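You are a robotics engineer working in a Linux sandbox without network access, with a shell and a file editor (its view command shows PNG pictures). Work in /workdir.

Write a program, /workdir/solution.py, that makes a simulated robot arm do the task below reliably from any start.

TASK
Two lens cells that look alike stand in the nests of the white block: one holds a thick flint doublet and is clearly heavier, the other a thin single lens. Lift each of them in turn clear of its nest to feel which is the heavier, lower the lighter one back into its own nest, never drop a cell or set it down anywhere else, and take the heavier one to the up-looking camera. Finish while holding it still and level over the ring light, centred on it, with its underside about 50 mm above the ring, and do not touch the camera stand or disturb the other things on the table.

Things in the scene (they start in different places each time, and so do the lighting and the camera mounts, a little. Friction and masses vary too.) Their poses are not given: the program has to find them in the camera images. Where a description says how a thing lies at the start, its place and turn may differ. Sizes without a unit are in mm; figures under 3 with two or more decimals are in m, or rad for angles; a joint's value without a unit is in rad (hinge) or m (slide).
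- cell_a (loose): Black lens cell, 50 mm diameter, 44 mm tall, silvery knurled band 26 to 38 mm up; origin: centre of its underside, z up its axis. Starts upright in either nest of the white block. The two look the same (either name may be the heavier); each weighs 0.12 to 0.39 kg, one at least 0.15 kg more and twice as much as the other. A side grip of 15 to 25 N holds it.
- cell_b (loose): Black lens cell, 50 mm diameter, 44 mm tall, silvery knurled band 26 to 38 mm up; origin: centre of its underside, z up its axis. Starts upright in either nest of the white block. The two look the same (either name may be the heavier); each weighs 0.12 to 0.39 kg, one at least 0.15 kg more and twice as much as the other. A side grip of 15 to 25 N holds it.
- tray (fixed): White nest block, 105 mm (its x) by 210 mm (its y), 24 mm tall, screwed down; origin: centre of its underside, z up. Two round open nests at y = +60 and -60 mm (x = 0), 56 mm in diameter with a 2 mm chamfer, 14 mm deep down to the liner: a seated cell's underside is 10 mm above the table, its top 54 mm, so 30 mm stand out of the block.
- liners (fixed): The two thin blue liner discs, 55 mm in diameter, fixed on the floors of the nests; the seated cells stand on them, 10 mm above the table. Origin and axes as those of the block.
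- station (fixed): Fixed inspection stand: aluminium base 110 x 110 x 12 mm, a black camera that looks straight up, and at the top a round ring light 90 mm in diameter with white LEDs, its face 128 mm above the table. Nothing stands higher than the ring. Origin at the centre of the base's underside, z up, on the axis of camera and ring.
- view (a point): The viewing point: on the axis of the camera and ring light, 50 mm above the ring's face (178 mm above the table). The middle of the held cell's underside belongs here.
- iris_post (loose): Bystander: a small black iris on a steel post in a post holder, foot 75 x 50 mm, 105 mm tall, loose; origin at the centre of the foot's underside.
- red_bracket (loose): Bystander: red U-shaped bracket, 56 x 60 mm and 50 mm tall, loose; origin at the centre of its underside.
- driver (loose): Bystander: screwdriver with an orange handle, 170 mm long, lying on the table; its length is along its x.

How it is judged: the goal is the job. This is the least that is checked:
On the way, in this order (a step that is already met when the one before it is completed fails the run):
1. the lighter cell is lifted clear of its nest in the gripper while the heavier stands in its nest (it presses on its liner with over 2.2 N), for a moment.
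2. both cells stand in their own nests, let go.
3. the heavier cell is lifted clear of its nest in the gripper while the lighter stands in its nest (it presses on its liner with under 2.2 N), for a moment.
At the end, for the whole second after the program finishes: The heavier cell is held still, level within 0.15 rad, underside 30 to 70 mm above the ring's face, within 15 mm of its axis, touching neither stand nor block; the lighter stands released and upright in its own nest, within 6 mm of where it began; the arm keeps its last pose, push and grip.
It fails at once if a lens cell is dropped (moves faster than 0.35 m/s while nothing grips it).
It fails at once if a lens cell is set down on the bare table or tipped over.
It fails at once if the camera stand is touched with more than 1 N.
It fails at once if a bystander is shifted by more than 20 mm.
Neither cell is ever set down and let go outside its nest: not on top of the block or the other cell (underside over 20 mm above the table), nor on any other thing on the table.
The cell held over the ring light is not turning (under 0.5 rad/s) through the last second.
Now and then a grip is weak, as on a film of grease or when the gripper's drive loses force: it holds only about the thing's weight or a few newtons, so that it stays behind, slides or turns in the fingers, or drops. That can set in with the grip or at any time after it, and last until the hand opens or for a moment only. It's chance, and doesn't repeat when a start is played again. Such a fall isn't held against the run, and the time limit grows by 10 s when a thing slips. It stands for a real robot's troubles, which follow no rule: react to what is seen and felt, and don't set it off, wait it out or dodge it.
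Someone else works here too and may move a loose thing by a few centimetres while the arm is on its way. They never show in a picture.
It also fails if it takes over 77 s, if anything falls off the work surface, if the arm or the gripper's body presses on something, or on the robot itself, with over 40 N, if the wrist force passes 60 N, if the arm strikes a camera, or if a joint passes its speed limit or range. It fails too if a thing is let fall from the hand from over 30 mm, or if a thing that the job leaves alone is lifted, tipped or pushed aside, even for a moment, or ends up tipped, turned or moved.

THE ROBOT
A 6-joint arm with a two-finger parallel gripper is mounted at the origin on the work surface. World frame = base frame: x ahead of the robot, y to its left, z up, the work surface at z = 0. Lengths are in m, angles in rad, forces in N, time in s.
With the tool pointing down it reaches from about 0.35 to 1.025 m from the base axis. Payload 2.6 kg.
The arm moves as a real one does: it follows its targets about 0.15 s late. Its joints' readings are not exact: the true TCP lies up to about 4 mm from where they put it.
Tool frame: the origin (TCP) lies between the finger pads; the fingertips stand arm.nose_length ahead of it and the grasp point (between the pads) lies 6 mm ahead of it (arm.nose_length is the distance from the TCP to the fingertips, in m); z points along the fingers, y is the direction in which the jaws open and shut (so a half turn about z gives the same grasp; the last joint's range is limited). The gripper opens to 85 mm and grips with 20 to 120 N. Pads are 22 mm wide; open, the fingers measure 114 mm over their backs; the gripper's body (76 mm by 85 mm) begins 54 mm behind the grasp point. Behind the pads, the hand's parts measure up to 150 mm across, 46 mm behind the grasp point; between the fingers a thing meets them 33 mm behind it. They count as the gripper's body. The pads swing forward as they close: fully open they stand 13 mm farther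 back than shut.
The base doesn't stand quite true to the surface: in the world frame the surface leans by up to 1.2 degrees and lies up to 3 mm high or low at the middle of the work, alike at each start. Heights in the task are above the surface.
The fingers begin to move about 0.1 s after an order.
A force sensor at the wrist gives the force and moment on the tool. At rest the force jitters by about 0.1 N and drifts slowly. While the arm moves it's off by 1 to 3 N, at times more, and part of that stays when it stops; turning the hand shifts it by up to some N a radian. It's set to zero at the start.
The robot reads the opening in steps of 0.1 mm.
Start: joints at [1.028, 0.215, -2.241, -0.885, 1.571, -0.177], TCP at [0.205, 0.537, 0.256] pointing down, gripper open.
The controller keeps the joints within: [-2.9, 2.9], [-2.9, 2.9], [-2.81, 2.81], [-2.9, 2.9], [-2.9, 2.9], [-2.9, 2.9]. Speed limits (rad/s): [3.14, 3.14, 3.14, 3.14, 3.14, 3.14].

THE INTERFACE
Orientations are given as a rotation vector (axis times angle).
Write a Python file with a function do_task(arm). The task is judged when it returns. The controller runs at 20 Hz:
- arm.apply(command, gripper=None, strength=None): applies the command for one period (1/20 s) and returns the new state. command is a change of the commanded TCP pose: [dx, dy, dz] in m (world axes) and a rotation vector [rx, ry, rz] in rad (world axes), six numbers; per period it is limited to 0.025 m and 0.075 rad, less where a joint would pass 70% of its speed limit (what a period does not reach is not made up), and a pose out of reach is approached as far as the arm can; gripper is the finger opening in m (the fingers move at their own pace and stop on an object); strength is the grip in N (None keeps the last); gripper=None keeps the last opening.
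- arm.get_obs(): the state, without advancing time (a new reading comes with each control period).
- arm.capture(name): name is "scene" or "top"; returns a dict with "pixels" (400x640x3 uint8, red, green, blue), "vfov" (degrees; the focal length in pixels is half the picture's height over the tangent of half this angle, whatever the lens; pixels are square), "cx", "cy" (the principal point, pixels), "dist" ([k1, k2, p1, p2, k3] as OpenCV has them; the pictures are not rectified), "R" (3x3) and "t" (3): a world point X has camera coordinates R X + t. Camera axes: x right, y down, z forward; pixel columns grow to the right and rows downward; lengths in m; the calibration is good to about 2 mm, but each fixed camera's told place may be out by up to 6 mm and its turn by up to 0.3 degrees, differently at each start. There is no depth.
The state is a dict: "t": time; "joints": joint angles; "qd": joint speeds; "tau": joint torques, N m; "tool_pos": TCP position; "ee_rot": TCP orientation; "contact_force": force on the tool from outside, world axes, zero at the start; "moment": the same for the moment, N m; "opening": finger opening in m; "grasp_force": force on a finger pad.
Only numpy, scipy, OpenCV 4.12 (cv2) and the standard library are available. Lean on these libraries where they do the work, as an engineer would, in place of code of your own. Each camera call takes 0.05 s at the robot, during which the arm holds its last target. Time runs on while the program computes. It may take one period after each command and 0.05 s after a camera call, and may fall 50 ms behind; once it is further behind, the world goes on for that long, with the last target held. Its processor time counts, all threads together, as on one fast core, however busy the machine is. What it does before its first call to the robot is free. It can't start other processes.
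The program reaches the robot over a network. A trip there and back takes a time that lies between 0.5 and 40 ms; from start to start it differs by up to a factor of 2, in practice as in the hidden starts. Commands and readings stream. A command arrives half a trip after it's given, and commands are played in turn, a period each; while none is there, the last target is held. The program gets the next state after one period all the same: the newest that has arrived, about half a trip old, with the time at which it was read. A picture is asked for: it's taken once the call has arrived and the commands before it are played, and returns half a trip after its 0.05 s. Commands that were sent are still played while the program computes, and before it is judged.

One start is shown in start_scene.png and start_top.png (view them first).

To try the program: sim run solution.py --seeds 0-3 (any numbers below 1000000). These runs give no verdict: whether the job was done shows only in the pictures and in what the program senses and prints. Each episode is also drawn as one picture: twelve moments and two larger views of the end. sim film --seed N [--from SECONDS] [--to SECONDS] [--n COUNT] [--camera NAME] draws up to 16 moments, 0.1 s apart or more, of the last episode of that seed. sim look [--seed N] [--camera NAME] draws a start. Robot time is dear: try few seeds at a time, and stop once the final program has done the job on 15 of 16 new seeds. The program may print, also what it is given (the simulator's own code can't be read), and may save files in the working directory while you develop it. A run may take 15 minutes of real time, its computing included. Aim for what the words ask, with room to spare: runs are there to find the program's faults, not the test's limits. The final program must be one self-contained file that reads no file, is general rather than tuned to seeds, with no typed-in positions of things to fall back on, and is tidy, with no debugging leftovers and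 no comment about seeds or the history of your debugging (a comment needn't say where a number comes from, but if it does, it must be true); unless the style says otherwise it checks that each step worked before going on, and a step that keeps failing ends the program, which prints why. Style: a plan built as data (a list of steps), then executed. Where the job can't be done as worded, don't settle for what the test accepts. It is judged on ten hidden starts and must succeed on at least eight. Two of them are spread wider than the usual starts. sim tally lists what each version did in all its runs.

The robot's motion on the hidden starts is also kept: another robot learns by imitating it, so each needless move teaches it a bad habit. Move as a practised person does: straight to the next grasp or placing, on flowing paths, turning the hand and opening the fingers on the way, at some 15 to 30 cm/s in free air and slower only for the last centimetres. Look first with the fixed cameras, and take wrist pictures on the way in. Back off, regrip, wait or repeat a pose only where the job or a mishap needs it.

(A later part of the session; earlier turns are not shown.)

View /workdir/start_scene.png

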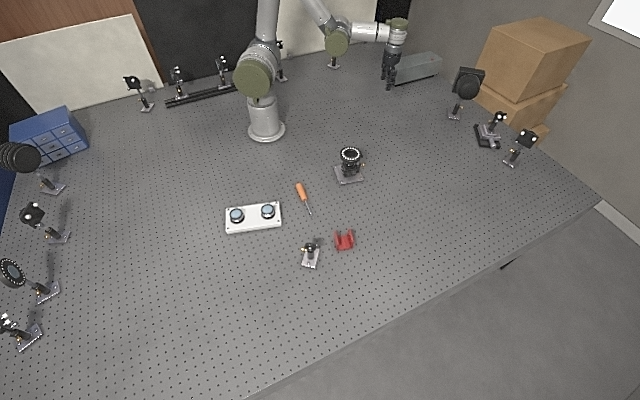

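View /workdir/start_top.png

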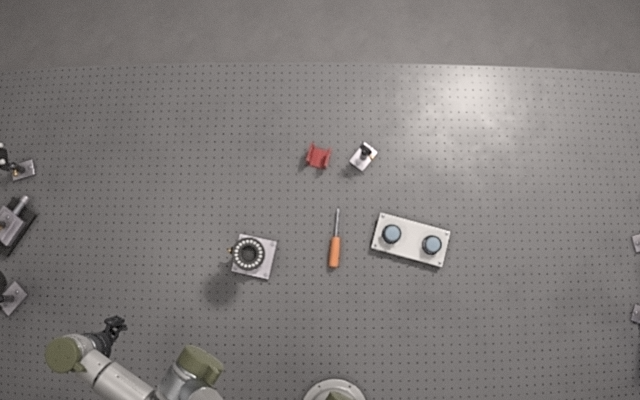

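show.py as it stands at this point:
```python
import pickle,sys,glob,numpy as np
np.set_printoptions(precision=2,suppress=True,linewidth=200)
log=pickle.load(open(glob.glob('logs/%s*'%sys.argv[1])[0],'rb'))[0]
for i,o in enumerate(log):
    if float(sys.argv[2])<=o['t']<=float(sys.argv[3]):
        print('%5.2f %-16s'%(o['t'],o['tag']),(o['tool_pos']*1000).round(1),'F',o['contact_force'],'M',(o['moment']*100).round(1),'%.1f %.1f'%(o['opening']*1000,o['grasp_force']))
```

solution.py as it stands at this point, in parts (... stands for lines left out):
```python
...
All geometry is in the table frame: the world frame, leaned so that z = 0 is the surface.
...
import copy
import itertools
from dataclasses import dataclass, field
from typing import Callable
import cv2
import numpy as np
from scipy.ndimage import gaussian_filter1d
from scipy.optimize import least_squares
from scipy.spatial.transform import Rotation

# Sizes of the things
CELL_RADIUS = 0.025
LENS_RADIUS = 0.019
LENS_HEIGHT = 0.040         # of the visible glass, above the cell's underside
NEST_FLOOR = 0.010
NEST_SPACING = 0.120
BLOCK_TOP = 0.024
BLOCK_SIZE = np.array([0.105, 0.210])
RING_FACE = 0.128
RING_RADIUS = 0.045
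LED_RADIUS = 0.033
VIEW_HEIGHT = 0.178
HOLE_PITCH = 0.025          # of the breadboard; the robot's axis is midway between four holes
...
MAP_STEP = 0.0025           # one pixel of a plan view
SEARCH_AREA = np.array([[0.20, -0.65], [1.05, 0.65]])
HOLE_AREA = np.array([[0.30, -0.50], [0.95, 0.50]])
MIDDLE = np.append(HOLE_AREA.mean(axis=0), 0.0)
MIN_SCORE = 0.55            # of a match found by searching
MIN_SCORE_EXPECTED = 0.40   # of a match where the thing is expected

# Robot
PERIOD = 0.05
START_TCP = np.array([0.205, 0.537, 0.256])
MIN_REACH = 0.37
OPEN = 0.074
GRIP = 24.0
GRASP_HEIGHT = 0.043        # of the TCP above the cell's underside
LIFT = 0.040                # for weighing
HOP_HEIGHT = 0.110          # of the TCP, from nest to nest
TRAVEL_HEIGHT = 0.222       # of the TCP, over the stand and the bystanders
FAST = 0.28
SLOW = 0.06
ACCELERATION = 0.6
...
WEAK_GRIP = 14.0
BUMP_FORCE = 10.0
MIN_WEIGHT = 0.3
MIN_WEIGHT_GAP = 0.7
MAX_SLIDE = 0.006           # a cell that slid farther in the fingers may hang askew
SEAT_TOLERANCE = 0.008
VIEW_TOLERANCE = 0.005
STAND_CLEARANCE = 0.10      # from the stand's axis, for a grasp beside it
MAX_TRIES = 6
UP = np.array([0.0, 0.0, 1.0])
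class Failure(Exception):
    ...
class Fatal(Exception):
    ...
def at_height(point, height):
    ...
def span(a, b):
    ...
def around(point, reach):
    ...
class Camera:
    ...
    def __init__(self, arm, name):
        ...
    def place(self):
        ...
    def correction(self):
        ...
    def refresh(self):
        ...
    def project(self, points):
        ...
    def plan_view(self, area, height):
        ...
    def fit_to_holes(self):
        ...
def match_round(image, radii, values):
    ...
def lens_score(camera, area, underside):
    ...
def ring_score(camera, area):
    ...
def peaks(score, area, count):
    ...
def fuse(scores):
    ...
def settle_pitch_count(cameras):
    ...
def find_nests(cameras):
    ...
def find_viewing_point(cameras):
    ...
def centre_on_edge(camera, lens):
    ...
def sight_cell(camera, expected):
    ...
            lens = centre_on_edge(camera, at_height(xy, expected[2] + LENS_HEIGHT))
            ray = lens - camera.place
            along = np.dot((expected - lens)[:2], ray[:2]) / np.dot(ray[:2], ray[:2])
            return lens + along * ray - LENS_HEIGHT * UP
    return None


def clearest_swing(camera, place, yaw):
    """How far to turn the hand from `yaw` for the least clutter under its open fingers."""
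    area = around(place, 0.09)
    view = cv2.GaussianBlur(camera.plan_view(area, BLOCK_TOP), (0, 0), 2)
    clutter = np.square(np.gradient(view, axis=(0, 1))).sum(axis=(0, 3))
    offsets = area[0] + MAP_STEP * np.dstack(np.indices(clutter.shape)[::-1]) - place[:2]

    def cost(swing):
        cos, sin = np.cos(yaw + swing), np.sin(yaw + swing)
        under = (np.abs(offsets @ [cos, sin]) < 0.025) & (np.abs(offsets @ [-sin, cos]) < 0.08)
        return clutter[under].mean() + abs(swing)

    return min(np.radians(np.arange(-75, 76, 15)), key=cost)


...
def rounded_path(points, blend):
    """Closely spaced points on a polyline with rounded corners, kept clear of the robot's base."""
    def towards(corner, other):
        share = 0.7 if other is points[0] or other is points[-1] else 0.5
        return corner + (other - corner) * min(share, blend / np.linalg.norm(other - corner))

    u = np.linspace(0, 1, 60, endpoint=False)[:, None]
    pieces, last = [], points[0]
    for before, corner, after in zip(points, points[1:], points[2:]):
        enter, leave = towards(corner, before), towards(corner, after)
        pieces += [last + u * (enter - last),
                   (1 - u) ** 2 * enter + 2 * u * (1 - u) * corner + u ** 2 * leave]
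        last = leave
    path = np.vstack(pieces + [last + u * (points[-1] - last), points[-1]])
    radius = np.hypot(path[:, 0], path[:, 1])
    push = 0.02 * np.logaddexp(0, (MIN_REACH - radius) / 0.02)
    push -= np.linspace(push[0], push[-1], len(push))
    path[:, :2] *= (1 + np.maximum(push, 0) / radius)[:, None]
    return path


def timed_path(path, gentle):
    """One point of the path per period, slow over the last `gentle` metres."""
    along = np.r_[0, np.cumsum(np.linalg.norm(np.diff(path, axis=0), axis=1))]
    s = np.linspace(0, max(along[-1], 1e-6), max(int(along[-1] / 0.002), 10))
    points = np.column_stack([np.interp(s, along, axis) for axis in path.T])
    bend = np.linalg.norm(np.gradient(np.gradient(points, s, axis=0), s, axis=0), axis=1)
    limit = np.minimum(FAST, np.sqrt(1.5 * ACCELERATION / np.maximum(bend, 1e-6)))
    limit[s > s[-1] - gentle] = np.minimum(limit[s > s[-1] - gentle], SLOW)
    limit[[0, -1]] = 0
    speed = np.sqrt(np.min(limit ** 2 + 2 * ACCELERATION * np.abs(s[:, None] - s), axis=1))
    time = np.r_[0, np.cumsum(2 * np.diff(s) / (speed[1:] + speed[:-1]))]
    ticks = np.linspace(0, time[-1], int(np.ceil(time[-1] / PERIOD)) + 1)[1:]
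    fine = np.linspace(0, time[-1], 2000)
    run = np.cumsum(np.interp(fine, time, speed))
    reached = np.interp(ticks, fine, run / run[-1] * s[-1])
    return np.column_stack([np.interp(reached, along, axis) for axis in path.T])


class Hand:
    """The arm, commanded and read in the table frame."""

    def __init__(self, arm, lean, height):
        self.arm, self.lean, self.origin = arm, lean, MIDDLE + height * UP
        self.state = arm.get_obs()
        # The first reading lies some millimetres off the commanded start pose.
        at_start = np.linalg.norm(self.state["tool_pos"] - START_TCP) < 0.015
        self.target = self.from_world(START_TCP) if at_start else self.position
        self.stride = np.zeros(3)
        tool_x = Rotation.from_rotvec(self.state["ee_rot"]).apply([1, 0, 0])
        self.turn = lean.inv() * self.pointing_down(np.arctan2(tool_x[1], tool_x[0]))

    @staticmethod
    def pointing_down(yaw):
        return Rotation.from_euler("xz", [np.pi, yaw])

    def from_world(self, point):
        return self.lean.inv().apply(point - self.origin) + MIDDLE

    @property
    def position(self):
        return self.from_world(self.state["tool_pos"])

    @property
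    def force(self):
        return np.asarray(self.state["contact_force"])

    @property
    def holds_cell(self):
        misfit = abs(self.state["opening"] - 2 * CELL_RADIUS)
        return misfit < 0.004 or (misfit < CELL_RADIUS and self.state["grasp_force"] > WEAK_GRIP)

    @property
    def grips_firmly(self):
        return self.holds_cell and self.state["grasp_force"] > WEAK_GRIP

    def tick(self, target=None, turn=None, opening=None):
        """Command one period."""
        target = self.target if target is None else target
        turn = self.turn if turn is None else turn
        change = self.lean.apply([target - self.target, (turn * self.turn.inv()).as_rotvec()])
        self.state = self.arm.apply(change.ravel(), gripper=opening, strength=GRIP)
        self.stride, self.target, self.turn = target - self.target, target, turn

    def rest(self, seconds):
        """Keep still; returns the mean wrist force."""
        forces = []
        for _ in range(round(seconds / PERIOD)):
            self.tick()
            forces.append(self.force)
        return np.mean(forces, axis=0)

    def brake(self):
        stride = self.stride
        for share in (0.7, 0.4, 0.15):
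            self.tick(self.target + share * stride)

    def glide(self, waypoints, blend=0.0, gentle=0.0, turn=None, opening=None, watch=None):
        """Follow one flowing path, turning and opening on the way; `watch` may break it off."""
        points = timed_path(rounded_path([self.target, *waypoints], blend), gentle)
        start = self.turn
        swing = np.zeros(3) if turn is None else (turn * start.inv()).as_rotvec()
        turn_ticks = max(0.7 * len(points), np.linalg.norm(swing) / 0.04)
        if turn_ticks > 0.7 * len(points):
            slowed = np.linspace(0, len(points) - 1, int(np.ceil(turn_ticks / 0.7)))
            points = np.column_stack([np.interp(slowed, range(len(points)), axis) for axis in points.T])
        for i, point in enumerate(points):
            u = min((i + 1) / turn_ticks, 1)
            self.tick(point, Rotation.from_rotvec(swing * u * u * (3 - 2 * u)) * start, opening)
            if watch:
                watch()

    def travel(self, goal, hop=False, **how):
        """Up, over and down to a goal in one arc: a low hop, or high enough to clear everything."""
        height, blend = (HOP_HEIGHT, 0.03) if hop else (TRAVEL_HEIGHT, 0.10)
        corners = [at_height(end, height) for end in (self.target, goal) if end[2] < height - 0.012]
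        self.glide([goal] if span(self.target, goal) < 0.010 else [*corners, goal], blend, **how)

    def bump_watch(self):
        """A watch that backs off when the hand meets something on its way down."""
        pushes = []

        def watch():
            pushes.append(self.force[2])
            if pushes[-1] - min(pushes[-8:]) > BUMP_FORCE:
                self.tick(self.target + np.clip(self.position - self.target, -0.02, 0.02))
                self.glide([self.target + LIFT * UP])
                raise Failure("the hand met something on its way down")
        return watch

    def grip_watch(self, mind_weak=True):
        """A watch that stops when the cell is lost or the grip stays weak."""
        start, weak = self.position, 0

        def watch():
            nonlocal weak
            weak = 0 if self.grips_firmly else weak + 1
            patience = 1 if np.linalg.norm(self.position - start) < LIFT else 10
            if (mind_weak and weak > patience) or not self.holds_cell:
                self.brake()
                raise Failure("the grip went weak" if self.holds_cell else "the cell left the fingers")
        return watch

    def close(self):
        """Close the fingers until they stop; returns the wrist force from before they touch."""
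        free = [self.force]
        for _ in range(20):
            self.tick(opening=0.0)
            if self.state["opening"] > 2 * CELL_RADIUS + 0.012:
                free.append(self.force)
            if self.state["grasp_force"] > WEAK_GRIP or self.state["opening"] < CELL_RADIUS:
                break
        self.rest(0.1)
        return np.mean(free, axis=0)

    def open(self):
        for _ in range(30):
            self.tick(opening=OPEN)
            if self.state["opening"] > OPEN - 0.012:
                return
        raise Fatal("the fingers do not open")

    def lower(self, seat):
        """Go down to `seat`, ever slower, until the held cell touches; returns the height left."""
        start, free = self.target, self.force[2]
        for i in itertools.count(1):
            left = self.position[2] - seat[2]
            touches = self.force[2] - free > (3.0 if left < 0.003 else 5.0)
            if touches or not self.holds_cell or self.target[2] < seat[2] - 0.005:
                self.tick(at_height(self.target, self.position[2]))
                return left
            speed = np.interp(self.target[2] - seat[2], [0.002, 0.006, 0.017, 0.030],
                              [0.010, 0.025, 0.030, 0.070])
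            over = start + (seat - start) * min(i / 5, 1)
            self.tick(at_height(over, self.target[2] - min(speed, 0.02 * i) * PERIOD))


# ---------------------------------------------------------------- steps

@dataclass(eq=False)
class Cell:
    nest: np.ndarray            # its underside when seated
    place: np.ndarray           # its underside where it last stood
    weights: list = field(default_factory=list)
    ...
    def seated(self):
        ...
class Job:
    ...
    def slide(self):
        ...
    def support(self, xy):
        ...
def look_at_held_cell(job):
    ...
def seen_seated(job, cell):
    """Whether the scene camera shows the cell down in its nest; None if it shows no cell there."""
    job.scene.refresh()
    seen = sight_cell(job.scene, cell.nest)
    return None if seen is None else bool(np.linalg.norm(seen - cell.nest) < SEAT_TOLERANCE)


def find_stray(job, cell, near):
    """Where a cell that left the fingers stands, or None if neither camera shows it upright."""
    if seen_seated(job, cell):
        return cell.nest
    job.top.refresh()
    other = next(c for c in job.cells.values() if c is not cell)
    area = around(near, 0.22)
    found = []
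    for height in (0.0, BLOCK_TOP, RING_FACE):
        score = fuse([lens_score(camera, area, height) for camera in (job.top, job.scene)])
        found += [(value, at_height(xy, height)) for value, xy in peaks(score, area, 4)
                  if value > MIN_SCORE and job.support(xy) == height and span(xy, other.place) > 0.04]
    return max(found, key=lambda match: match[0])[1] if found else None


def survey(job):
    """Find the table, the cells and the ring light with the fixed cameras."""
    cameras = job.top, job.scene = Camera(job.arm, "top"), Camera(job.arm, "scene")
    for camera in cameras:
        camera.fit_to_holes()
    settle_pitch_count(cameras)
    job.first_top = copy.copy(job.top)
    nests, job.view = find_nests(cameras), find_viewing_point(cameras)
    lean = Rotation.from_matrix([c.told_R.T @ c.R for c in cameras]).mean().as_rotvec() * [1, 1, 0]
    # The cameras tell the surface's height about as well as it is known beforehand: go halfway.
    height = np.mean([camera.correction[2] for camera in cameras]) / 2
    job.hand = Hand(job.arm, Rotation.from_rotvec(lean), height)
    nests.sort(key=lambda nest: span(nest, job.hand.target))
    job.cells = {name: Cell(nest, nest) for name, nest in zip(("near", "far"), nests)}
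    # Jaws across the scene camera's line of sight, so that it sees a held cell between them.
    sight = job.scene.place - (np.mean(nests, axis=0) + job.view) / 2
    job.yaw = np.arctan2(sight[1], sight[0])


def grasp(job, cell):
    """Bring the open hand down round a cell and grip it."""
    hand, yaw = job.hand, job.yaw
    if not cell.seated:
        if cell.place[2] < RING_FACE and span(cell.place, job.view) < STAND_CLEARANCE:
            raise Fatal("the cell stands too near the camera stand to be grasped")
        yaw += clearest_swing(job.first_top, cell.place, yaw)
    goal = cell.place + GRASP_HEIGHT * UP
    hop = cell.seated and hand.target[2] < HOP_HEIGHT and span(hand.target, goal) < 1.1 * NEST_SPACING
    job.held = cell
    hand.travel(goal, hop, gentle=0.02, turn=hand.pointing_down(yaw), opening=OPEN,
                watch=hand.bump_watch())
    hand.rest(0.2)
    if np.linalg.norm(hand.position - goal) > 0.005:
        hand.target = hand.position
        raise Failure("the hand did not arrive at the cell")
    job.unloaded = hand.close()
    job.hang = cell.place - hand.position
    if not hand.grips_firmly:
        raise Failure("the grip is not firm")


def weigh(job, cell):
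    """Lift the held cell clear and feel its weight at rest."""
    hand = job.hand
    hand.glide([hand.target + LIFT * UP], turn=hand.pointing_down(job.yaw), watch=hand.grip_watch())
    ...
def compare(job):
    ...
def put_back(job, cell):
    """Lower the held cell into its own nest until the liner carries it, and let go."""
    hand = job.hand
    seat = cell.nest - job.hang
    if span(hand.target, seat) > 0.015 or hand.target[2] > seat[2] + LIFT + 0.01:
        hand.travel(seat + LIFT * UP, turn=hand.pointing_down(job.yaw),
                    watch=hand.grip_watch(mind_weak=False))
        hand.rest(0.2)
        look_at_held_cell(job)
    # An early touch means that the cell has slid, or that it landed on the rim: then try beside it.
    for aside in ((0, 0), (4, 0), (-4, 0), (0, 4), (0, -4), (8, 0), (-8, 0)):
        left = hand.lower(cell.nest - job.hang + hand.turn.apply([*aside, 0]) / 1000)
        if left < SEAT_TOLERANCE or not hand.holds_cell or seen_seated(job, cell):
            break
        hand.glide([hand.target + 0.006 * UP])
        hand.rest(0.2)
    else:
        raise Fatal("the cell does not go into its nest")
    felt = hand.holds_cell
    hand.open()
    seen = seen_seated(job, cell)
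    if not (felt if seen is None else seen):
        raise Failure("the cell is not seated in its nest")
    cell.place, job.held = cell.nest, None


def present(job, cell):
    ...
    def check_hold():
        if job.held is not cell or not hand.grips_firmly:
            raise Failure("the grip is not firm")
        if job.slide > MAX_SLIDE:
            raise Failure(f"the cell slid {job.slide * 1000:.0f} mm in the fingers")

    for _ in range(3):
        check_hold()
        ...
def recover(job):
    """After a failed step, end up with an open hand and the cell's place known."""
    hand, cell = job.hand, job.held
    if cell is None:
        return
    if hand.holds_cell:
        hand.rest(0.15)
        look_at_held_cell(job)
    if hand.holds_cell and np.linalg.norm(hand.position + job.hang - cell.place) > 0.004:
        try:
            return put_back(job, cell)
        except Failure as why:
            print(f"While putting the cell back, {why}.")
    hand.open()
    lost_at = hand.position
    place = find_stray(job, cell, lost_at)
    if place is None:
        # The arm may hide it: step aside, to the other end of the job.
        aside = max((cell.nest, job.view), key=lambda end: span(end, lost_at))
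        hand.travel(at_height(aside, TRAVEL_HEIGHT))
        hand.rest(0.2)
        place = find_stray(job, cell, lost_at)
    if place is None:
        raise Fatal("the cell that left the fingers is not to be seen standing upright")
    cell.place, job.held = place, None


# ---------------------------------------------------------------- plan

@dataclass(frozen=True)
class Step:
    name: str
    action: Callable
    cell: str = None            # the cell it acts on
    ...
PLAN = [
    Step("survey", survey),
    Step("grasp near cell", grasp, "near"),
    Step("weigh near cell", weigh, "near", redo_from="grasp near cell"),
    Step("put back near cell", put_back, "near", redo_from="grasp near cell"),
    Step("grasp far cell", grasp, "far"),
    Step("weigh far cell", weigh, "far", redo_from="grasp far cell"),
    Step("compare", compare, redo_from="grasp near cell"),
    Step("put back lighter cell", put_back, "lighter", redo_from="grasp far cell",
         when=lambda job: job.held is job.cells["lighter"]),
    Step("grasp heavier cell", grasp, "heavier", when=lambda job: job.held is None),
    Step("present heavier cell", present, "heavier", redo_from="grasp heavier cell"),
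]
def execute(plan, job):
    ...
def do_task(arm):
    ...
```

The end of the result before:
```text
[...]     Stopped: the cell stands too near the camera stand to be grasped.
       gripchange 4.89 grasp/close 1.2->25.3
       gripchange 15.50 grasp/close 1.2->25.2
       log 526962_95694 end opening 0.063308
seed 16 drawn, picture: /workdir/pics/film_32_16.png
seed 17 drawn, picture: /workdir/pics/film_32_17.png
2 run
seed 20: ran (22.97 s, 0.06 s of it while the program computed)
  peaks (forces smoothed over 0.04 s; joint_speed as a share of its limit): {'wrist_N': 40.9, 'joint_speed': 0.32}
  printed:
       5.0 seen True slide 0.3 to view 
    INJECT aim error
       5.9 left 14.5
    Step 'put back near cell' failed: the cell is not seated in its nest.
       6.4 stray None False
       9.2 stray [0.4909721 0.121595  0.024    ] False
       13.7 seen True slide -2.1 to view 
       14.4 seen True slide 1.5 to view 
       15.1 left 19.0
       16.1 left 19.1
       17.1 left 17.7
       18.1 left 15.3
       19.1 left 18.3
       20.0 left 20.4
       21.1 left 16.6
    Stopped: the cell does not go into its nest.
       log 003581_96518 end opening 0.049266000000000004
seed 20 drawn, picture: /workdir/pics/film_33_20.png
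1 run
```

```bash
cd /workdir; python show.py 003581_96518 5 6.6; python show.py 003581_96518 14.3 16.2;  python show.py 573216_96049 14.5 15.4; python - <<'E'
import pickle,glob,numpy as np,cv2
rows=[]
for f,sel in (('003581_96518',(.49,.12,.04)),('573216_96049',(.267,.05,.04)),('526962_95694',(.508,.05,.04))):
    L,P=pickle.load(open('logs/%s.pkl'%f,'rb')); r=[]
    for n,i,d in (P[3:10] if f[0]=='0' else P[4:11]):
        K=200/np.tan(np.radians(d['vfov'])/2);X=d['R']@sel+d['t'];u,v=int(K*X[0]/X[2]+d['cx']),int(K*X[1]/X[2]+d['cy'])
        r.append(cv2.resize(d['pixels'][v-32:v+32,u-32:u+32,::-1],None,fx=4,fy=4,interpolation=cv2.INTER_CUBIC))
    rows.append(np.hstack(r+[0*r[0]]*(7-len(r))))
cv2.imwrite('m.png',np.vstack(rows))
E
```

View /workdir/m.png

```text
 5.02 weigh/rest       [499.6 121.3  95.1] F [ 5.96 -3.37 -1.83] M [-7.6 -5.9 14.9] 49.0 25.1
 5.15 _lower/lower     [499.6 121.3  95.3] F [ 6.26 -3.43 -1.83] M [-7.5 -5.7 14.7] 49.0 25.1
 5.20 _lower/lower     [499.6 121.3  95.3] F [ 5.83 -3.76 -1.67] M [-7.9 -7.1 15.3] 49.0 25.1
 5.25 _lower/lower     [499.6 121.3  95.3] F [ 5.99 -3.45 -1.71] M [-7.2 -7.6 14.7] 49.0 25.1
 5.30 _lower/lower     [499.6 121.3  95.3] F [ 5.71 -3.67 -1.23] M [-8.3 -5.1 14.8] 49.0 25.1
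 5.35 _lower/lower     [499.8 121.5  94.1] F [ 5.4  -4.13  0.08] M [-6.6 -3.3 13.6] 49.0 25.1
 5.40 _lower/lower     [500.6 121.4  91.1] F [ 5.03 -3.81 -1.78] M [-6.6 -1.2 14.6] 49.0 25.1
 5.45 _lower/lower     [502.5 121.3  88. ] F [ 5.95 -3.55 -1.06] M [-10.   -6.5  14.6] 49.0 25.1
 5.50 _lower/lower     [504.2 121.3  84.9] F [ 6.13 -3.01 -1.09] M [-6.5 -9.8 14. ] 49.0 25.1
 5.55 _lower/lower     [504.9 120.9  81.3] F [ 5.62 -3.73 -1.38] M [-9.5 -8.7 14.3] 49.0 25.1
 5.60 _lower/lower     [505.1 120.7  78.1] F [ 5.37 -3.44 -1.97] M [-7.8 -6.3 13.7] 49.0 25.1
 5.65 _lower/lower     [505.3 120.5  75.5] F [ 5.62 -3.43 -1.45] M [-7.1 -4.7 14.1] 49.0 25.1
 5.70 _lower/lower     [505.6 120.3  73.5] F [ 5.15 -3.29 -1.67] M [-8.4 -6.2 13.2] 49.0 25.1
 5.75 _lower/lower     [505.8 120.1  71.8] F [ 5.27 -3.29 -1.69] M [-7.2 -6.7 13.9] 49.0 25.1
 5.80 _lower/lower     [506.1 119.9  70.3] F [ 5.47 -3.26 -1.82] M [-6.7 -6.7 13.1] 49.0 25.1
 5.85 _lower/lower     [506.9 119.9  69.8] F [ 2.78 -3.25  7.56] M [-8.3 36.1 13.8] 49.1 25.9
 5.90 _lower/lower     [508.1 119.9  69.6] F [ 0.89 -3.43 16.52] M [-7.4 74.2 13.7] 49.1 26.5
 6.03 put_back/open    [509.2 119.9  69.6] F [ 2.37 -3.29 17.55] M [-5.1 45.3 15.1] 49.1 26.6
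 6.08 put_back/open    [509.1 119.9  69.7] F [ 6.83 -2.39  7.35] M [ 10.8 -38.3  15.2] 49.1 25.8
 6.13 put_back/open    [508.8 119.8  69.5] F [ 7.29 -3.07  1.74] M [ -6.6 -16.9  13.5] 50.5 0.0
 6.18 put_back/open    [507.  119.7  68. ] F [ 5.18 -3.62 -0.92] M [-9.1  1.6 14.5] 57.4 0.0
 6.23 put_back/open    [507.1 119.7  67.9] F [ 6.41 -3.1  -0.21] M [-8.4 -7.5 14.1] 64.6 0.0
 6.38 recover/open     [507.4 119.5  69.1] F [ 5.7  -3.12 -0.11] M [-8.5 -5.9 13.4] 74.0 0.0
 6.60 travel/glide     [507.8 119.4  70.3] F [ 6.06 -3.65 -0.41] M [-7.4 -5.8 14.6] 74.0 0.0
14.31 put_back/rest    [498.5 122.7  94.8] F [ 5.91 -2.37 -2.16] M [-8.3 -7.  13.9] 49.3 26.0
14.36 put_back/rest    [499.2 123.1  93.5] F [ 6.21 -2.83 -2.12] M [-7.7 -7.  13.2] 49.3 26.0
14.41 put_back/rest    [499.7 123.5  93.1] F [ 6.1  -2.95 -1.56] M [-7.2 -5.4 14.3] 49.3 26.0
14.54 _lower/lower     [500.4 124.1  93.3] F [ 6.06 -3.3  -2.07] M [-6.2 -5.7 13.5] 49.3 26.0
14.59 _lower/lower     [500.6 124.2  93.4] F [ 5.94 -3.5  -1.93] M [-7.4 -4.4 14.7] 49.3 26.0
14.64 _lower/lower     [500.8 124.3  93.4] F [ 5.65 -3.54 -1.63] M [-7.8 -5.2 13.8] 49.3 26.0
14.69 _lower/lower     [501.1 124.4  92.9] F [ 5.99 -3.15 -1.04] M [-8. -6. 14.] 49.3 26.0
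14.74 _lower/lower     [501.2 124.4  91.4] F [ 6.34 -3.32 -0.6 ] M [-7.6 -4.4 13.8] 49.3 26.0
14.79 _lower/lower     [501.1 124.4  88.8] F [ 6.24 -3.5  -1.59] M [-6.6 -6.6 13.4] 49.3 26.0
14.84 _lower/lower     [500.7 124.3  85.6] F [ 5.46 -3.01 -0.86] M [-7.8 -5.9 14.4] 49.3 26.0
14.89 _lower/lower     [500.3 124.3  82.2] F [ 5.51 -3.38 -1.35] M [-8.7 -4.7 14.3] 49.3 26.0
14.94 _lower/lower     [500.  124.3  79.3] F [ 5.8  -3.56 -2.34] M [-6.6 -4.4 15.6] 49.3 26.0
14.99 _lower/lower     [500.  124.2  76.8] F [ 5.31 -3.52 -0.98] M [-12.6   0.2  14.9] 49.3 26.3
15.04 _lower/lower     [500.7 123.5  75.6] F [ 4.02 -6.51  7.11] M [-60.6  41.6  18.6] 49.3 27.2
15.09 _lower/lower     [501.5 123.1  74.9] F [-1.29 -8.84 17.79] M [-96.8 140.6  23.2] 49.3 28.7
15.22 put_back/glide   [502.  123.1  74.6] F [-3.78 -9.24 22.52] M [-111.4  191.    22.8] 49.3 29.1
15.28 put_back/glide   [501.8 123.1  74.8] F [-1.   -8.02 14.51] M [-90.2 141.7  21.5] 49.3 28.1
15.32 put_back/glide   [501.7 123.2  74.9] F [ 0.41 -7.65 11.73] M [-91.6 107.6  19.3] 49.3 27.8
15.38 put_back/glide   [501.4 123.2  75.1] F [ 2.38 -7.22  7.3 ] M [-74.7  72.3  18.4] 49.3 27.2
15.43 put_back/glide   [500.9 123.3  75.5] F [ 4.13 -5.9   1.01] M [-59.1  34.   16.8] 49.3 26.4
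15.47 put_back/rest    [500.8 123.8  76.5] F [ 5.78 -2.79 -2.1 ] M [-3.7 -3.4 13.1] 49.3 26.0
15.53 put_back/rest    [501.1 123.8  78.3] F [ 5.6  -2.91 -1.85] M [-3.8 -4.  14. ] 49.3 26.0
15.57 put_back/rest    [501.6 123.8  79.8] F [ 6.39 -3.23 -1.66] M [-7.3 -8.1 14.6] 49.3 26.0
15.62 put_back/rest    [501.8 123.8  80.8] F [ 5.37 -3.46 -1.78] M [-6.7 -4.7 12.9] 49.3 26.0
15.68 _lower/lower     [501.9 123.8  81.3] F [ 6.19 -3.6  -2.11] M [-6.2 -5.2 15.7] 49.3 26.0
15.72 _lower/lower     [502.  123.8  81.7] F [ 5.86 -3.32 -1.89] M [-7.8 -5.6 14.3] 49.3 26.0
15.78 _lower/lower     [502.  123.8  81.8] F [ 6.5  -3.27 -1.34] M [-6.8 -6.9 14.8] 49.3 26.0
15.82 _lower/lower     [501.8 123.9  81.5] F [ 6.03 -3.   -2.11] M [-8.  -2.3 14.1] 49.3 26.0
15.88 _lower/lower     [501.8 124.1  81.2] F [ 6.55 -2.97 -0.01] M [ -7.9 -11.5  15.3] 49.3 26.0
15.93 _lower/lower     [500.9 124.2  78.8] F [ 5.94 -2.26 -1.2 ] M [-5.9 -2.1 14.2] 49.3 26.0
15.97 _lower/lower     [500.9 123.9  76.3] F [ 4.5  -4.78  2.52] M [-38.3  23.4  16.1] 49.3 26.8
16.02 _lower/lower     [502.6 123.4  75.6] F [ 0.5  -7.73 11.2 ] M [-89.5 119.3  23.7] 49.3 27.9
16.07 _lower/lower     [503.8 123.2  75.2] F [-8.79 -8.63 29.19] M [-131.6  297.4   20. ] 49.3 29.7
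14.54 travel/glide     [354.   64.9 176.2] F [-3.29  3.49 -1.03] M [  9.   10.8 -13.8] 74.0 0.0
14.59 travel/glide     [356.   65.4 170.8] F [-4.23  3.05 -0.92] M [  9.1  10.3 -14.7] 74.0 0.0
14.64 travel/glide     [357.9  65.7 164.9] F [-3.85  3.04 -0.32] M [  9.7   9.4 -15.7] 74.0 0.0
14.69 travel/glide     [359.6  66.  158.2] F [-4.15  3.03 -0.75] M [  9.8   7.3 -15. ] 74.0 0.0
14.74 travel/glide     [360.8  66.2 151.4] F [-2.78  2.94 -0.88] M [  7.9   7.  -13. ] 74.0 0.0
14.79 travel/glide     [361.8  66.3 144.9] F [-2.91  2.94 -1.4 ] M [  9.3   6.5 -13.5] 74.0 0.0
14.84 travel/glide     [362.6  66.5 139.3] F [-3.46  2.86 -0.35] M [  7.5   8.6 -13.2] 74.0 0.0
14.89 travel/glide     [363.1  66.6 134.6] F [-3.7   3.22 -0.9 ] M [  9.5   7.9 -15.7] 74.0 0.0
14.94 travel/glide     [363.6  66.7 131. ] F [-3.91  2.74 -0.78] M [  9.4   7.2 -15. ] 74.0 0.0
14.99 travel/glide     [364.2  66.8 128.1] F [-3.27  3.15 -0.49] M [  9.7   6.6 -15.4] 74.0 0.0
15.04 travel/glide     [364.7  66.9 125.5] F [-3.54  3.13 -0.58] M [  9.    6.3 -13.2] 74.0 0.0
15.09 travel/glide     [365.1  66.9 123.1] F [-3.63  3.55  0.17] M [  8.8   8.1 -15.1] 74.0 0.0
15.14 travel/glide     [365.5  67.  120.6] F [-4.39  2.7   0.29] M [  8.1   9.2 -15.8] 74.0 0.0
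15.19 grasp/rest       [365.7  67.  118.3] F [-4.01  3.26  0.02] M [  9.5   3.7 -15.2] 74.0 0.0
15.24 grasp/rest       [365.4  67.  116.3] F [-4.22  3.   -0.28] M [  7.9   6.9 -14.9] 74.0 0.0
15.29 grasp/rest       [365.1  67.2 115.1] F [-3.4   3.36 -1.01] M [  8.6   6.6 -13.9] 74.0 0.0
15.34 grasp/rest       [365.1  67.3 114.7] F [-3.83  3.27 -0.53] M [  8.7   5.3 -13.4] 74.0 0.0
15.39 recover/open     [365.5  67.3 114.8] F [-4.14  2.71 -0.47] M [  7.3   6.2 -14.2] 74.0 0.0
```

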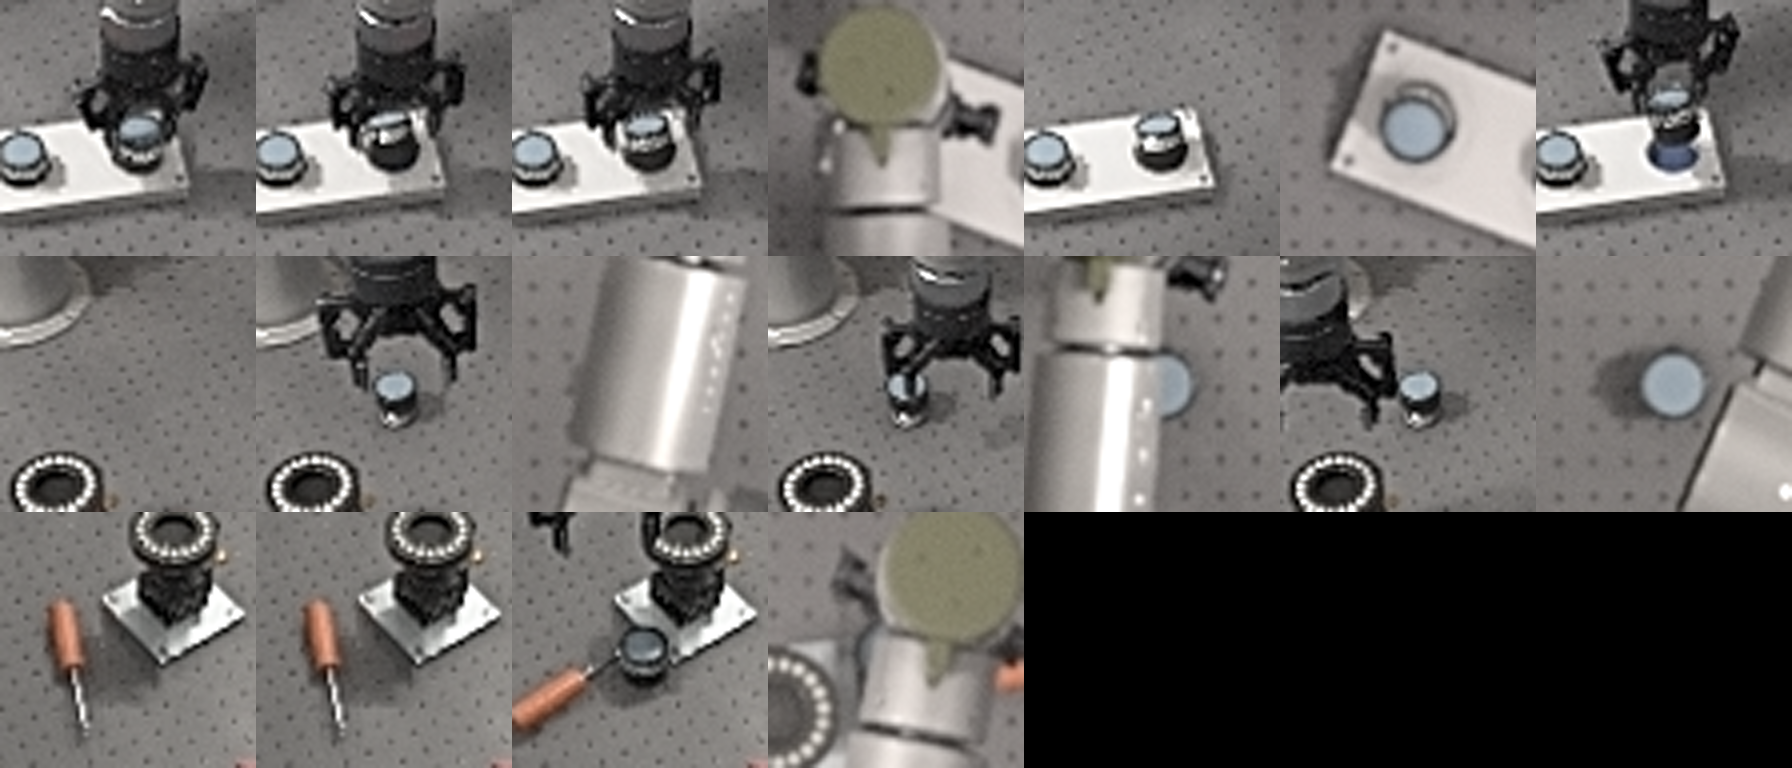

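```bash
cd /workdir; python - <<'E'
s=open('solution.py').read()
def rep(a,b):
    global s
    assert a in s,a
    s=s.replace(a,b)
def sub(a,b,new):
    global s
    i=s.index(a); j=s.index(b,i)
    s=s[:i]+new+s[j:]
rep("MIN_REACH = 0.37\nOPEN = 0.074\n","MIN_REACH = 0.35\nOPEN = 0.074\nWIDE_OPEN = 0.085\n")
rep("(MIN_REACH - radius)","(MIN_REACH + 0.02 - radius)")
rep("NEST_FLOOR = 0.010\n","BAND_HEIGHT = 0.032         # of the middle of the silvery band\nCELL_HEIGHT = 0.044\nNEST_FLOOR = 0.010\n")
rep("def clearest_swing",'''def is_upside_down(camera, underside):
    """Whether a standing cell shows its silvery band low down instead of high up."""
    towards = camera.place - underside
    angles = np.arctan2(towards[1], towards[0]) + np.linspace(-0.8, 0.8, 9)
    side = underside + CELL_RADIUS * np.c_[np.cos(angles), np.sin(angles), np.zeros_like(angles)]
    high, low = (cv2.remap(camera.pixels, camera.project(side + height * UP)[None].astype(np.float32),
                           None, cv2.INTER_LINEAR).mean()
                 for height in (BAND_HEIGHT, CELL_HEIGHT - BAND_HEIGHT))
    return low > high


def clearest_swing''')
rep('''        self.stride = np.zeros(3)
''','''        self.stride = np.zeros(3)
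        self.last_hold = self.target    # where the fingers last had a cell between them
''')
rep('''target - self.target, target, turn
''','''target - self.target, target, turn
        if self.holds_cell:
            self.last_hold = self.position
''')
rep('''                self.tick(at_height(self.target, self.position[2]))
''','''                ease = 0.0015 if left > 0.003 else 0.0
                self.tick(at_height(self.target, self.position[2] + ease))
''')
rep("[0.002, 0.006, 0.017, 0.030]","[0.002, 0.006, 0.022, 0.032]")
rep("[0.010, 0.025, 0.030, 0.070]","[0.010, 0.023, 0.026, 0.070]")
rep('''    weights: list''','''    lean: np.ndarray = None     # of its top, while it is wedged in the nest
    weights: list''')
sub("def find_stray","def survey",'''def find_stray(job, cell, lost_at):
    """Find a cell that left the fingers, with the arm out of the cameras' way."""
    job.top.refresh()
    job.scene.refresh()
    area = around(cell.nest, 0.03)
    for value, xy in peaks(lens_score(job.top, area, NEST_FLOOR), area, 1):
        if value > MIN_SCORE and span(xy, cell.nest) < 0.02:
            cell.place = cell.nest
            cell.lean = at_height(xy - cell.nest[:2], 0.0) if span(xy, cell.nest) > 0.004 else None
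            return
    other = next(c for c in job.cells.values() if c is not cell)
    area = around(lost_at, 0.25)
    found = []
    for height in (0.0, BLOCK_TOP, RING_FACE):
        score = fuse([lens_score(camera, area, height) for camera in (job.top, job.scene)])
        found += [(value, at_height(xy, height)) for value, xy in peaks(score, area, 4)
                  if value > MIN_SCORE and job.support(xy) == height and span(xy, other.place) > 0.04]
    if not found:
        raise Fatal("the cell that left the fingers is not to be seen standing")
    cell.place, cell.lean = max(found, key=lambda match: match[0])[1], None
    if span(cell.place, np.zeros(2)) < MIN_REACH:
        raise Fatal("the fallen cell stands out of reach")
    if cell.place[2] < RING_FACE and span(cell.place, job.view) < STAND_CLEARANCE:
        raise Fatal("the fallen cell stands too near the camera stand to be grasped")
    if is_upside_down(job.scene, cell.place):
        raise Fatal("the fallen cell stands upside down")


''')
sub("    hand, yaw = job.hand, job.yaw","    hand.rest(0.2)",'''    hand, yaw, opening = job.hand, job.yaw, OPEN
    goal = cell.place + GRASP_HEIGHT * UP
    if cell.lean is not None:
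        # Jaws that close along the lean set a wedged cell upright.
        across = np.arctan2(cell.lean[1], cell.lean[0]) + np.pi / 2
        yaw += (across - yaw + np.pi / 2) % np.pi - np.pi / 2
        opening = WIDE_OPEN
    elif not cell.seated:
        yaw += clearest_swing(job.first_top, cell.place, yaw)
    hop = cell.seated and hand.target[2] < HOP_HEIGHT and span(hand.target, goal) < 1.1 * NEST_SPACING
    job.held = cell
    hand.travel(goal, hop, gentle=0.02, turn=hand.pointing_down(yaw), opening=opening,
                watch=hand.bump_watch())
''')
rep('''        raise Failure("the grip is not firm")


def weigh''','''        raise Failure("the grip is not firm")
    if cell.lean is not None:
        cell.lean = None
        raise Failure("the cell was wedged and has to settle before it is lifted")


def weigh''')
rep('''        if left < SEAT_TOLERANCE or not hand.holds_cell or seen_seated(job, cell):
            break
''','''        if left > SEAT_TOLERANCE and hand.holds_cell and look_at_held_cell(job):
            left = (hand.position + job.hang - cell.nest)[2]
        if left < SEAT_TOLERANCE or not hand.holds_cell:
            break
''')
rep('''    felt = hand.holds_cell
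    hand.open()
    seen = seen_seated(job, cell)
    if not (felt if seen is None else seen):
        raise Failure("the cell is not seated in its nest")
''','''    if not hand.holds_cell:
        raise Failure("the cell left the fingers")
    hand.open()
    if seen_seated(job, cell) is False:
        raise Failure("the cell is not seated in its nest")
''')
sub("    hand.open()\n    lost_at","# ---------------------------------------------------------------- plan",'''    lost_at = hand.last_hold
    hand.open()
    # A cell that got above the rim may have wedged, which only the top camera shows for certain.
    stayed_in_nest = cell.seated and lost_at[2] < BLOCK_TOP + GRASP_HEIGHT + 0.018
    if not (stayed_in_nest and seen_seated(job, cell)):
        aside = max((cell.nest, job.view), key=lambda end: span(end, lost_at))
        hand.travel(at_height(aside, TRAVEL_HEIGHT), turn=hand.pointing_down(job.yaw))
        hand.rest(0.2)
        find_stray(job, cell, lost_at)
    job.held = None


''')
rep("self.last_hold = self.target    # where the fingers last had a cell between them","self.last_hold = None       # where the fingers last had a cell between them")
rep("    job.held = cell\n","    job.held, hand.last_hold = cell, goal\n")
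open('solution.py','w').write(s)
w=open('wrap.txt').read()
w=w.replace("r,r is cell.nest)","cell.place,cell.seated,cell.lean)")
open('wrap.txt','w').write(w)
E
cat > inj_rim.txt <<'E'

_l3=look_at_held_cell; _n=[]
def look_at_held_cell(job):
    r=_l3(job)
    if job.hand.position[2]>.2 and 'x' not in _n: _n.append('x'); job.hang[2]-=.008; print('INJECT slide')
    return r
_lo=Hand.lower; _k=[]
def _lo2(s,seat):
    _k.append(1)
    if len(_k)<4 and 'ok' not in _n: seat=seat+s.turn.apply([.0065,0,0]); print('INJECT aim')
    r=_lo(s,seat)
    if r<.008:_n.append('ok')
    return r
Hand.lower=_lo2
E
cat > inj_wedge.txt <<'E'

_lo=Hand.lower; _k=[]
def _lo2(s,seat):
    _k.append(1)
    if len(_k)==1:
        s.glide([at_height(seat+s.turn.apply(OFF),seat[2]+.019)]); s.rest(.3); print('INJECT release over rim')
        s.tick(opening=.06); s.rest(.5); s.state=dict(s.state,opening=.06); s.last_hold=seat+.04*UP
        return .02
    return _lo(s,seat)
Hand.lower=_lo2
E
cat > inj_table.txt <<'E'

_gw=Hand.grip_watch; _done=[]
def _gw2(s,**k):
    w=_gw(s,**k); p0=s.position
    def watch():
        if not _done and span(s.position,p0)>.16 and s.position[2]>.15:
            _done.append(1); s.brake(); p=s.target; s.glide([at_height(p,.048)],gentle=.02); s.rest(.3); print('INJECT on table',s.position); s.open(); s.glide([p]); s.tick(opening=0.); s.rest(.6)
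        w()
    return watch
Hand.grip_watch=_gw2
E
cat solution.py wrap.txt inj_rim.txt > d2.py; (cat solution.py wrap.txt; echo "OFF=[.0065,0,0]"; cat inj_wedge.txt) > d3.py; (cat solution.py wrap.txt; echo "OFF=[-.006,.004,0]"; cat inj_wedge.txt) > d4.py;  cat solution.py wrap.txt inj_table.txt > d5.py
sim run d2.py --seeds 20; sim run d3.py --seeds 20; sim run d4.py --seeds 18; sim run d5.py --seeds 9
python - <<'E'
import pickle,numpy as np,solution as S
class A:
    def __init__(s,P,L): s.P=P;s.L=L
    def capture(s,n): return s.P[n=='scene'][2]
    def get_obs(s): return s.L[0]
for f,p,k in (('573216_96049',(.2678,.052,0),9),('526962_95694',(.508,.051,0),6)):
    L,P=pickle.load(open('logs/%s.pkl'%f,'rb')); j=S.Job(A(P,L)); S.survey(j); j.scene.pixels=P[k][2]['pixels']; print(P[k][0],S.is_upside_down(j.scene,np.array(p)))
E
```

```text
seed 20: ran (28.29 s, 0.05 s of it while the program computed)
  peaks (forces smoothed over 0.04 s; joint_speed as a share of its limit): {'wrist_N': 21.75, 'joint_speed': 0.44}
  printed:
       5.0 seen True slide 0.7 to view 
    INJECT aim
       6.0 left 14.2
       6.0 seen True slide 0.0 to view 
    INJECT aim
       7.1 left 15.0
       7.1 seen True slide -0.1 to view 
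    INJECT aim
       8.3 left 14.7
       8.3 seen True slide -1.4 to view 
       10.0 left 2.3
    Step 'weigh far cell' failed: the grip went weak.
       13.2 seen True slide 27.4 to view 
       16.4 seen True slide 0.6 to view 
    The cells weigh 1.78 N and 3.65 N.
       18.9 seen True slide 1.9 to view [-0.5  3.  -1.3]
    INJECT slide
    Step 'present heavier cell' failed: the cell slid 10 mm in the fingers.
       19.1 seen True slide 2.1 to view [-0.   2.6 -1.2]
       21.4 seen True slide 1.6 to view 
       23.3 left -0.7
       26.9 seen True slide 4.5 to view [-0.6  2.9 -3.8]
    Done: the heavier cell is held over the ring light.
       gripchange 12.79 weigh/glide 25.7->15.4
       gripchange 13.04 watch/brake 10.5->5.9
       gripchange 13.09 recover/rest 5.9->0.0
       log 003581_98160 end opening 0.049028
seed 20 drawn, picture: /workdir/pics/film_34_20.png
1 run
seed 20: ran (29.92 s)
  peaks (forces smoothed over 0.04 s; joint_speed as a share of its limit): {'wrist_N': 8.85, 'joint_speed': 0.51}
  printed:
       5.0 seen True slide 0.4 to view 
    INJECT release over rim
    Step 'put back near cell' failed: the cell left the fingers.
       9.0 stray [0.49870709 0.12151503 0.01      ] True [-0.00694767  0.00123385  0.        ]
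    Step 'grasp near cell' failed: the cell was wedged and has to settle before it is lifted.
       12.7 seen False slide 0.9 to view 
       15.9 stray [0.49870709 0.12151503 0.01      ] True None
       20.5 seen True slide -0.2 to view 
       22.2 left 1.1
       26.0 seen True slide 0.7 to view 
    The cells weigh 1.33 N and 3.25 N.
       28.5 seen True slide 2.4 to view [-0.8  2.6 -1.7]
    Done: the heavier cell is held over the ring light.
       gripchange 5.89 _lo2/rest 25.1->0.0
       log 003581_98737 end opening 0.049028
seed 20 drawn, picture: /workdir/pics/film_35_20.png
1 run
seed 18: ran (25.67 s)
  peaks (forces smoothed over 0.04 s; joint_speed as a share of its limit): {'wrist_N': 9.27, 'joint_speed': 0.43}
  printed:
       5.0 seen True slide 1.2 to view 
    INJECT release over rim
    Step 'put back near cell' failed: the cell left the fingers.
       9.0 stray [0.52630394 0.14126258 0.01      ] True None
       13.6 seen True slide 0.6 to view 
       15.5 left 0.3
    Step 'weigh far cell' failed: the cell left the fingers.
       21.7 seen True slide 1.0 to view 
    The cells weigh 1.36 N and 3.39 N.
       24.3 seen True slide 3.5 to view [-0.5  1.3 -2.5]
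    Done: the heavier cell is held over the ring light.
       gripchange 4.20 weigh/glide 25.0->22.3
       gripchange 18.46 weigh/glide 24.3->13.7
       gripchange 18.56 watch/brake 12.0->9.3
       gripchange 18.61 watch/brake 9.3->2.8
       gripchange 18.66 watch/brake 2.8->0.0
       log 358791_99287 end opening 0.048909
seed 18 drawn, picture: /workdir/pics/film_36_18.png
1 run
seed 9: ran (24.28 s, 0.12 s of it while the program computed)
  peaks (forces smoothed over 0.04 s; joint_speed as a share of its limit): {'wrist_N': 6.58, 'joint_speed': 0.35}
  printed:
       5.0 seen True slide 0.7 to view 
       6.8 left 0.4
       10.6 seen True slide 0.4 to view 
    The cells weigh 0.92 N and 3.59 N.
    INJECT on table [ 0.6067917  -0.09054394  0.04878966]
    Step 'present heavier cell' failed: the cell left the fingers.
       18.2 stray [ 0.60711814 -0.08993558  0.        ] False None
       22.9 seen True slide 0.4 to view [0.2 1.  1.1]
    Done: the heavier cell is held over the ring light.
       log 701233_99667 end opening 0.049028
seed 9 drawn, picture: /workdir/pics/film_37_9.png
1 run
scene True
scene False
```

```bash
cd /workdir; mkdir -p looks; for s in $(seq 100 179); do p=$(sim look --seed $s --camera top | sed 's/.*: //'); mv $p looks/$s.png; done; python - <<'E'
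import cv2,pickle,numpy as np,solution as S
d=pickle.load(open('data/p003.pkl','rb'))['top']
class A:
    def capture(s,n): return d
T=[];sc=[]
for s in range(100,180):
    im=cv2.imread('looks/%d.png'%s); im=cv2.resize(im,(640,400)) if im.shape[0]!=400 else im
    d['pixels']=im[...,::-1].copy(); c=S.Camera(A(),'top')
    l=S.peaks(S.lens_score(c,S.SEARCH_AREA,.01),S.SEARCH_AREA,3); r=S.peaks(S.ring_score(c,S.SEARCH_AREA),S.SEARCH_AREA,2)
    sc.append([l[1][0],l[2][0],r[0][0],r[1][0],S.span(l[0][1],l[1][1]),min(S.span(l[i][1],r[0][1]) for i in(0,1)),*l[0][1],*r[0][1]])
    p=max(l[:2],key=lambda a:a[1][0])[1]
    v=c.plan_view(S.around(p,.19),.05).astype(np.uint8)[...,::-1].copy(); cv2.circle(v,(76,76),32,(0,255,0),1); T.append(v)
sc=np.array(sc); print(sc.min(0).round(3),sc.max(0).round(3))
cv2.imwrite('m.png',np.vstack([np.hstack(T[i:i+10]) for i in range(0,80,10)]))
E
```

View /workdir/m.png

```text
[ 0.801  0.301  0.769  0.29   0.118  0.154  0.381 -0.398  0.378 -0.376] [0.896 0.574 0.934 0.442 0.123 0.641 0.658 0.418 0.677 0.336]
```

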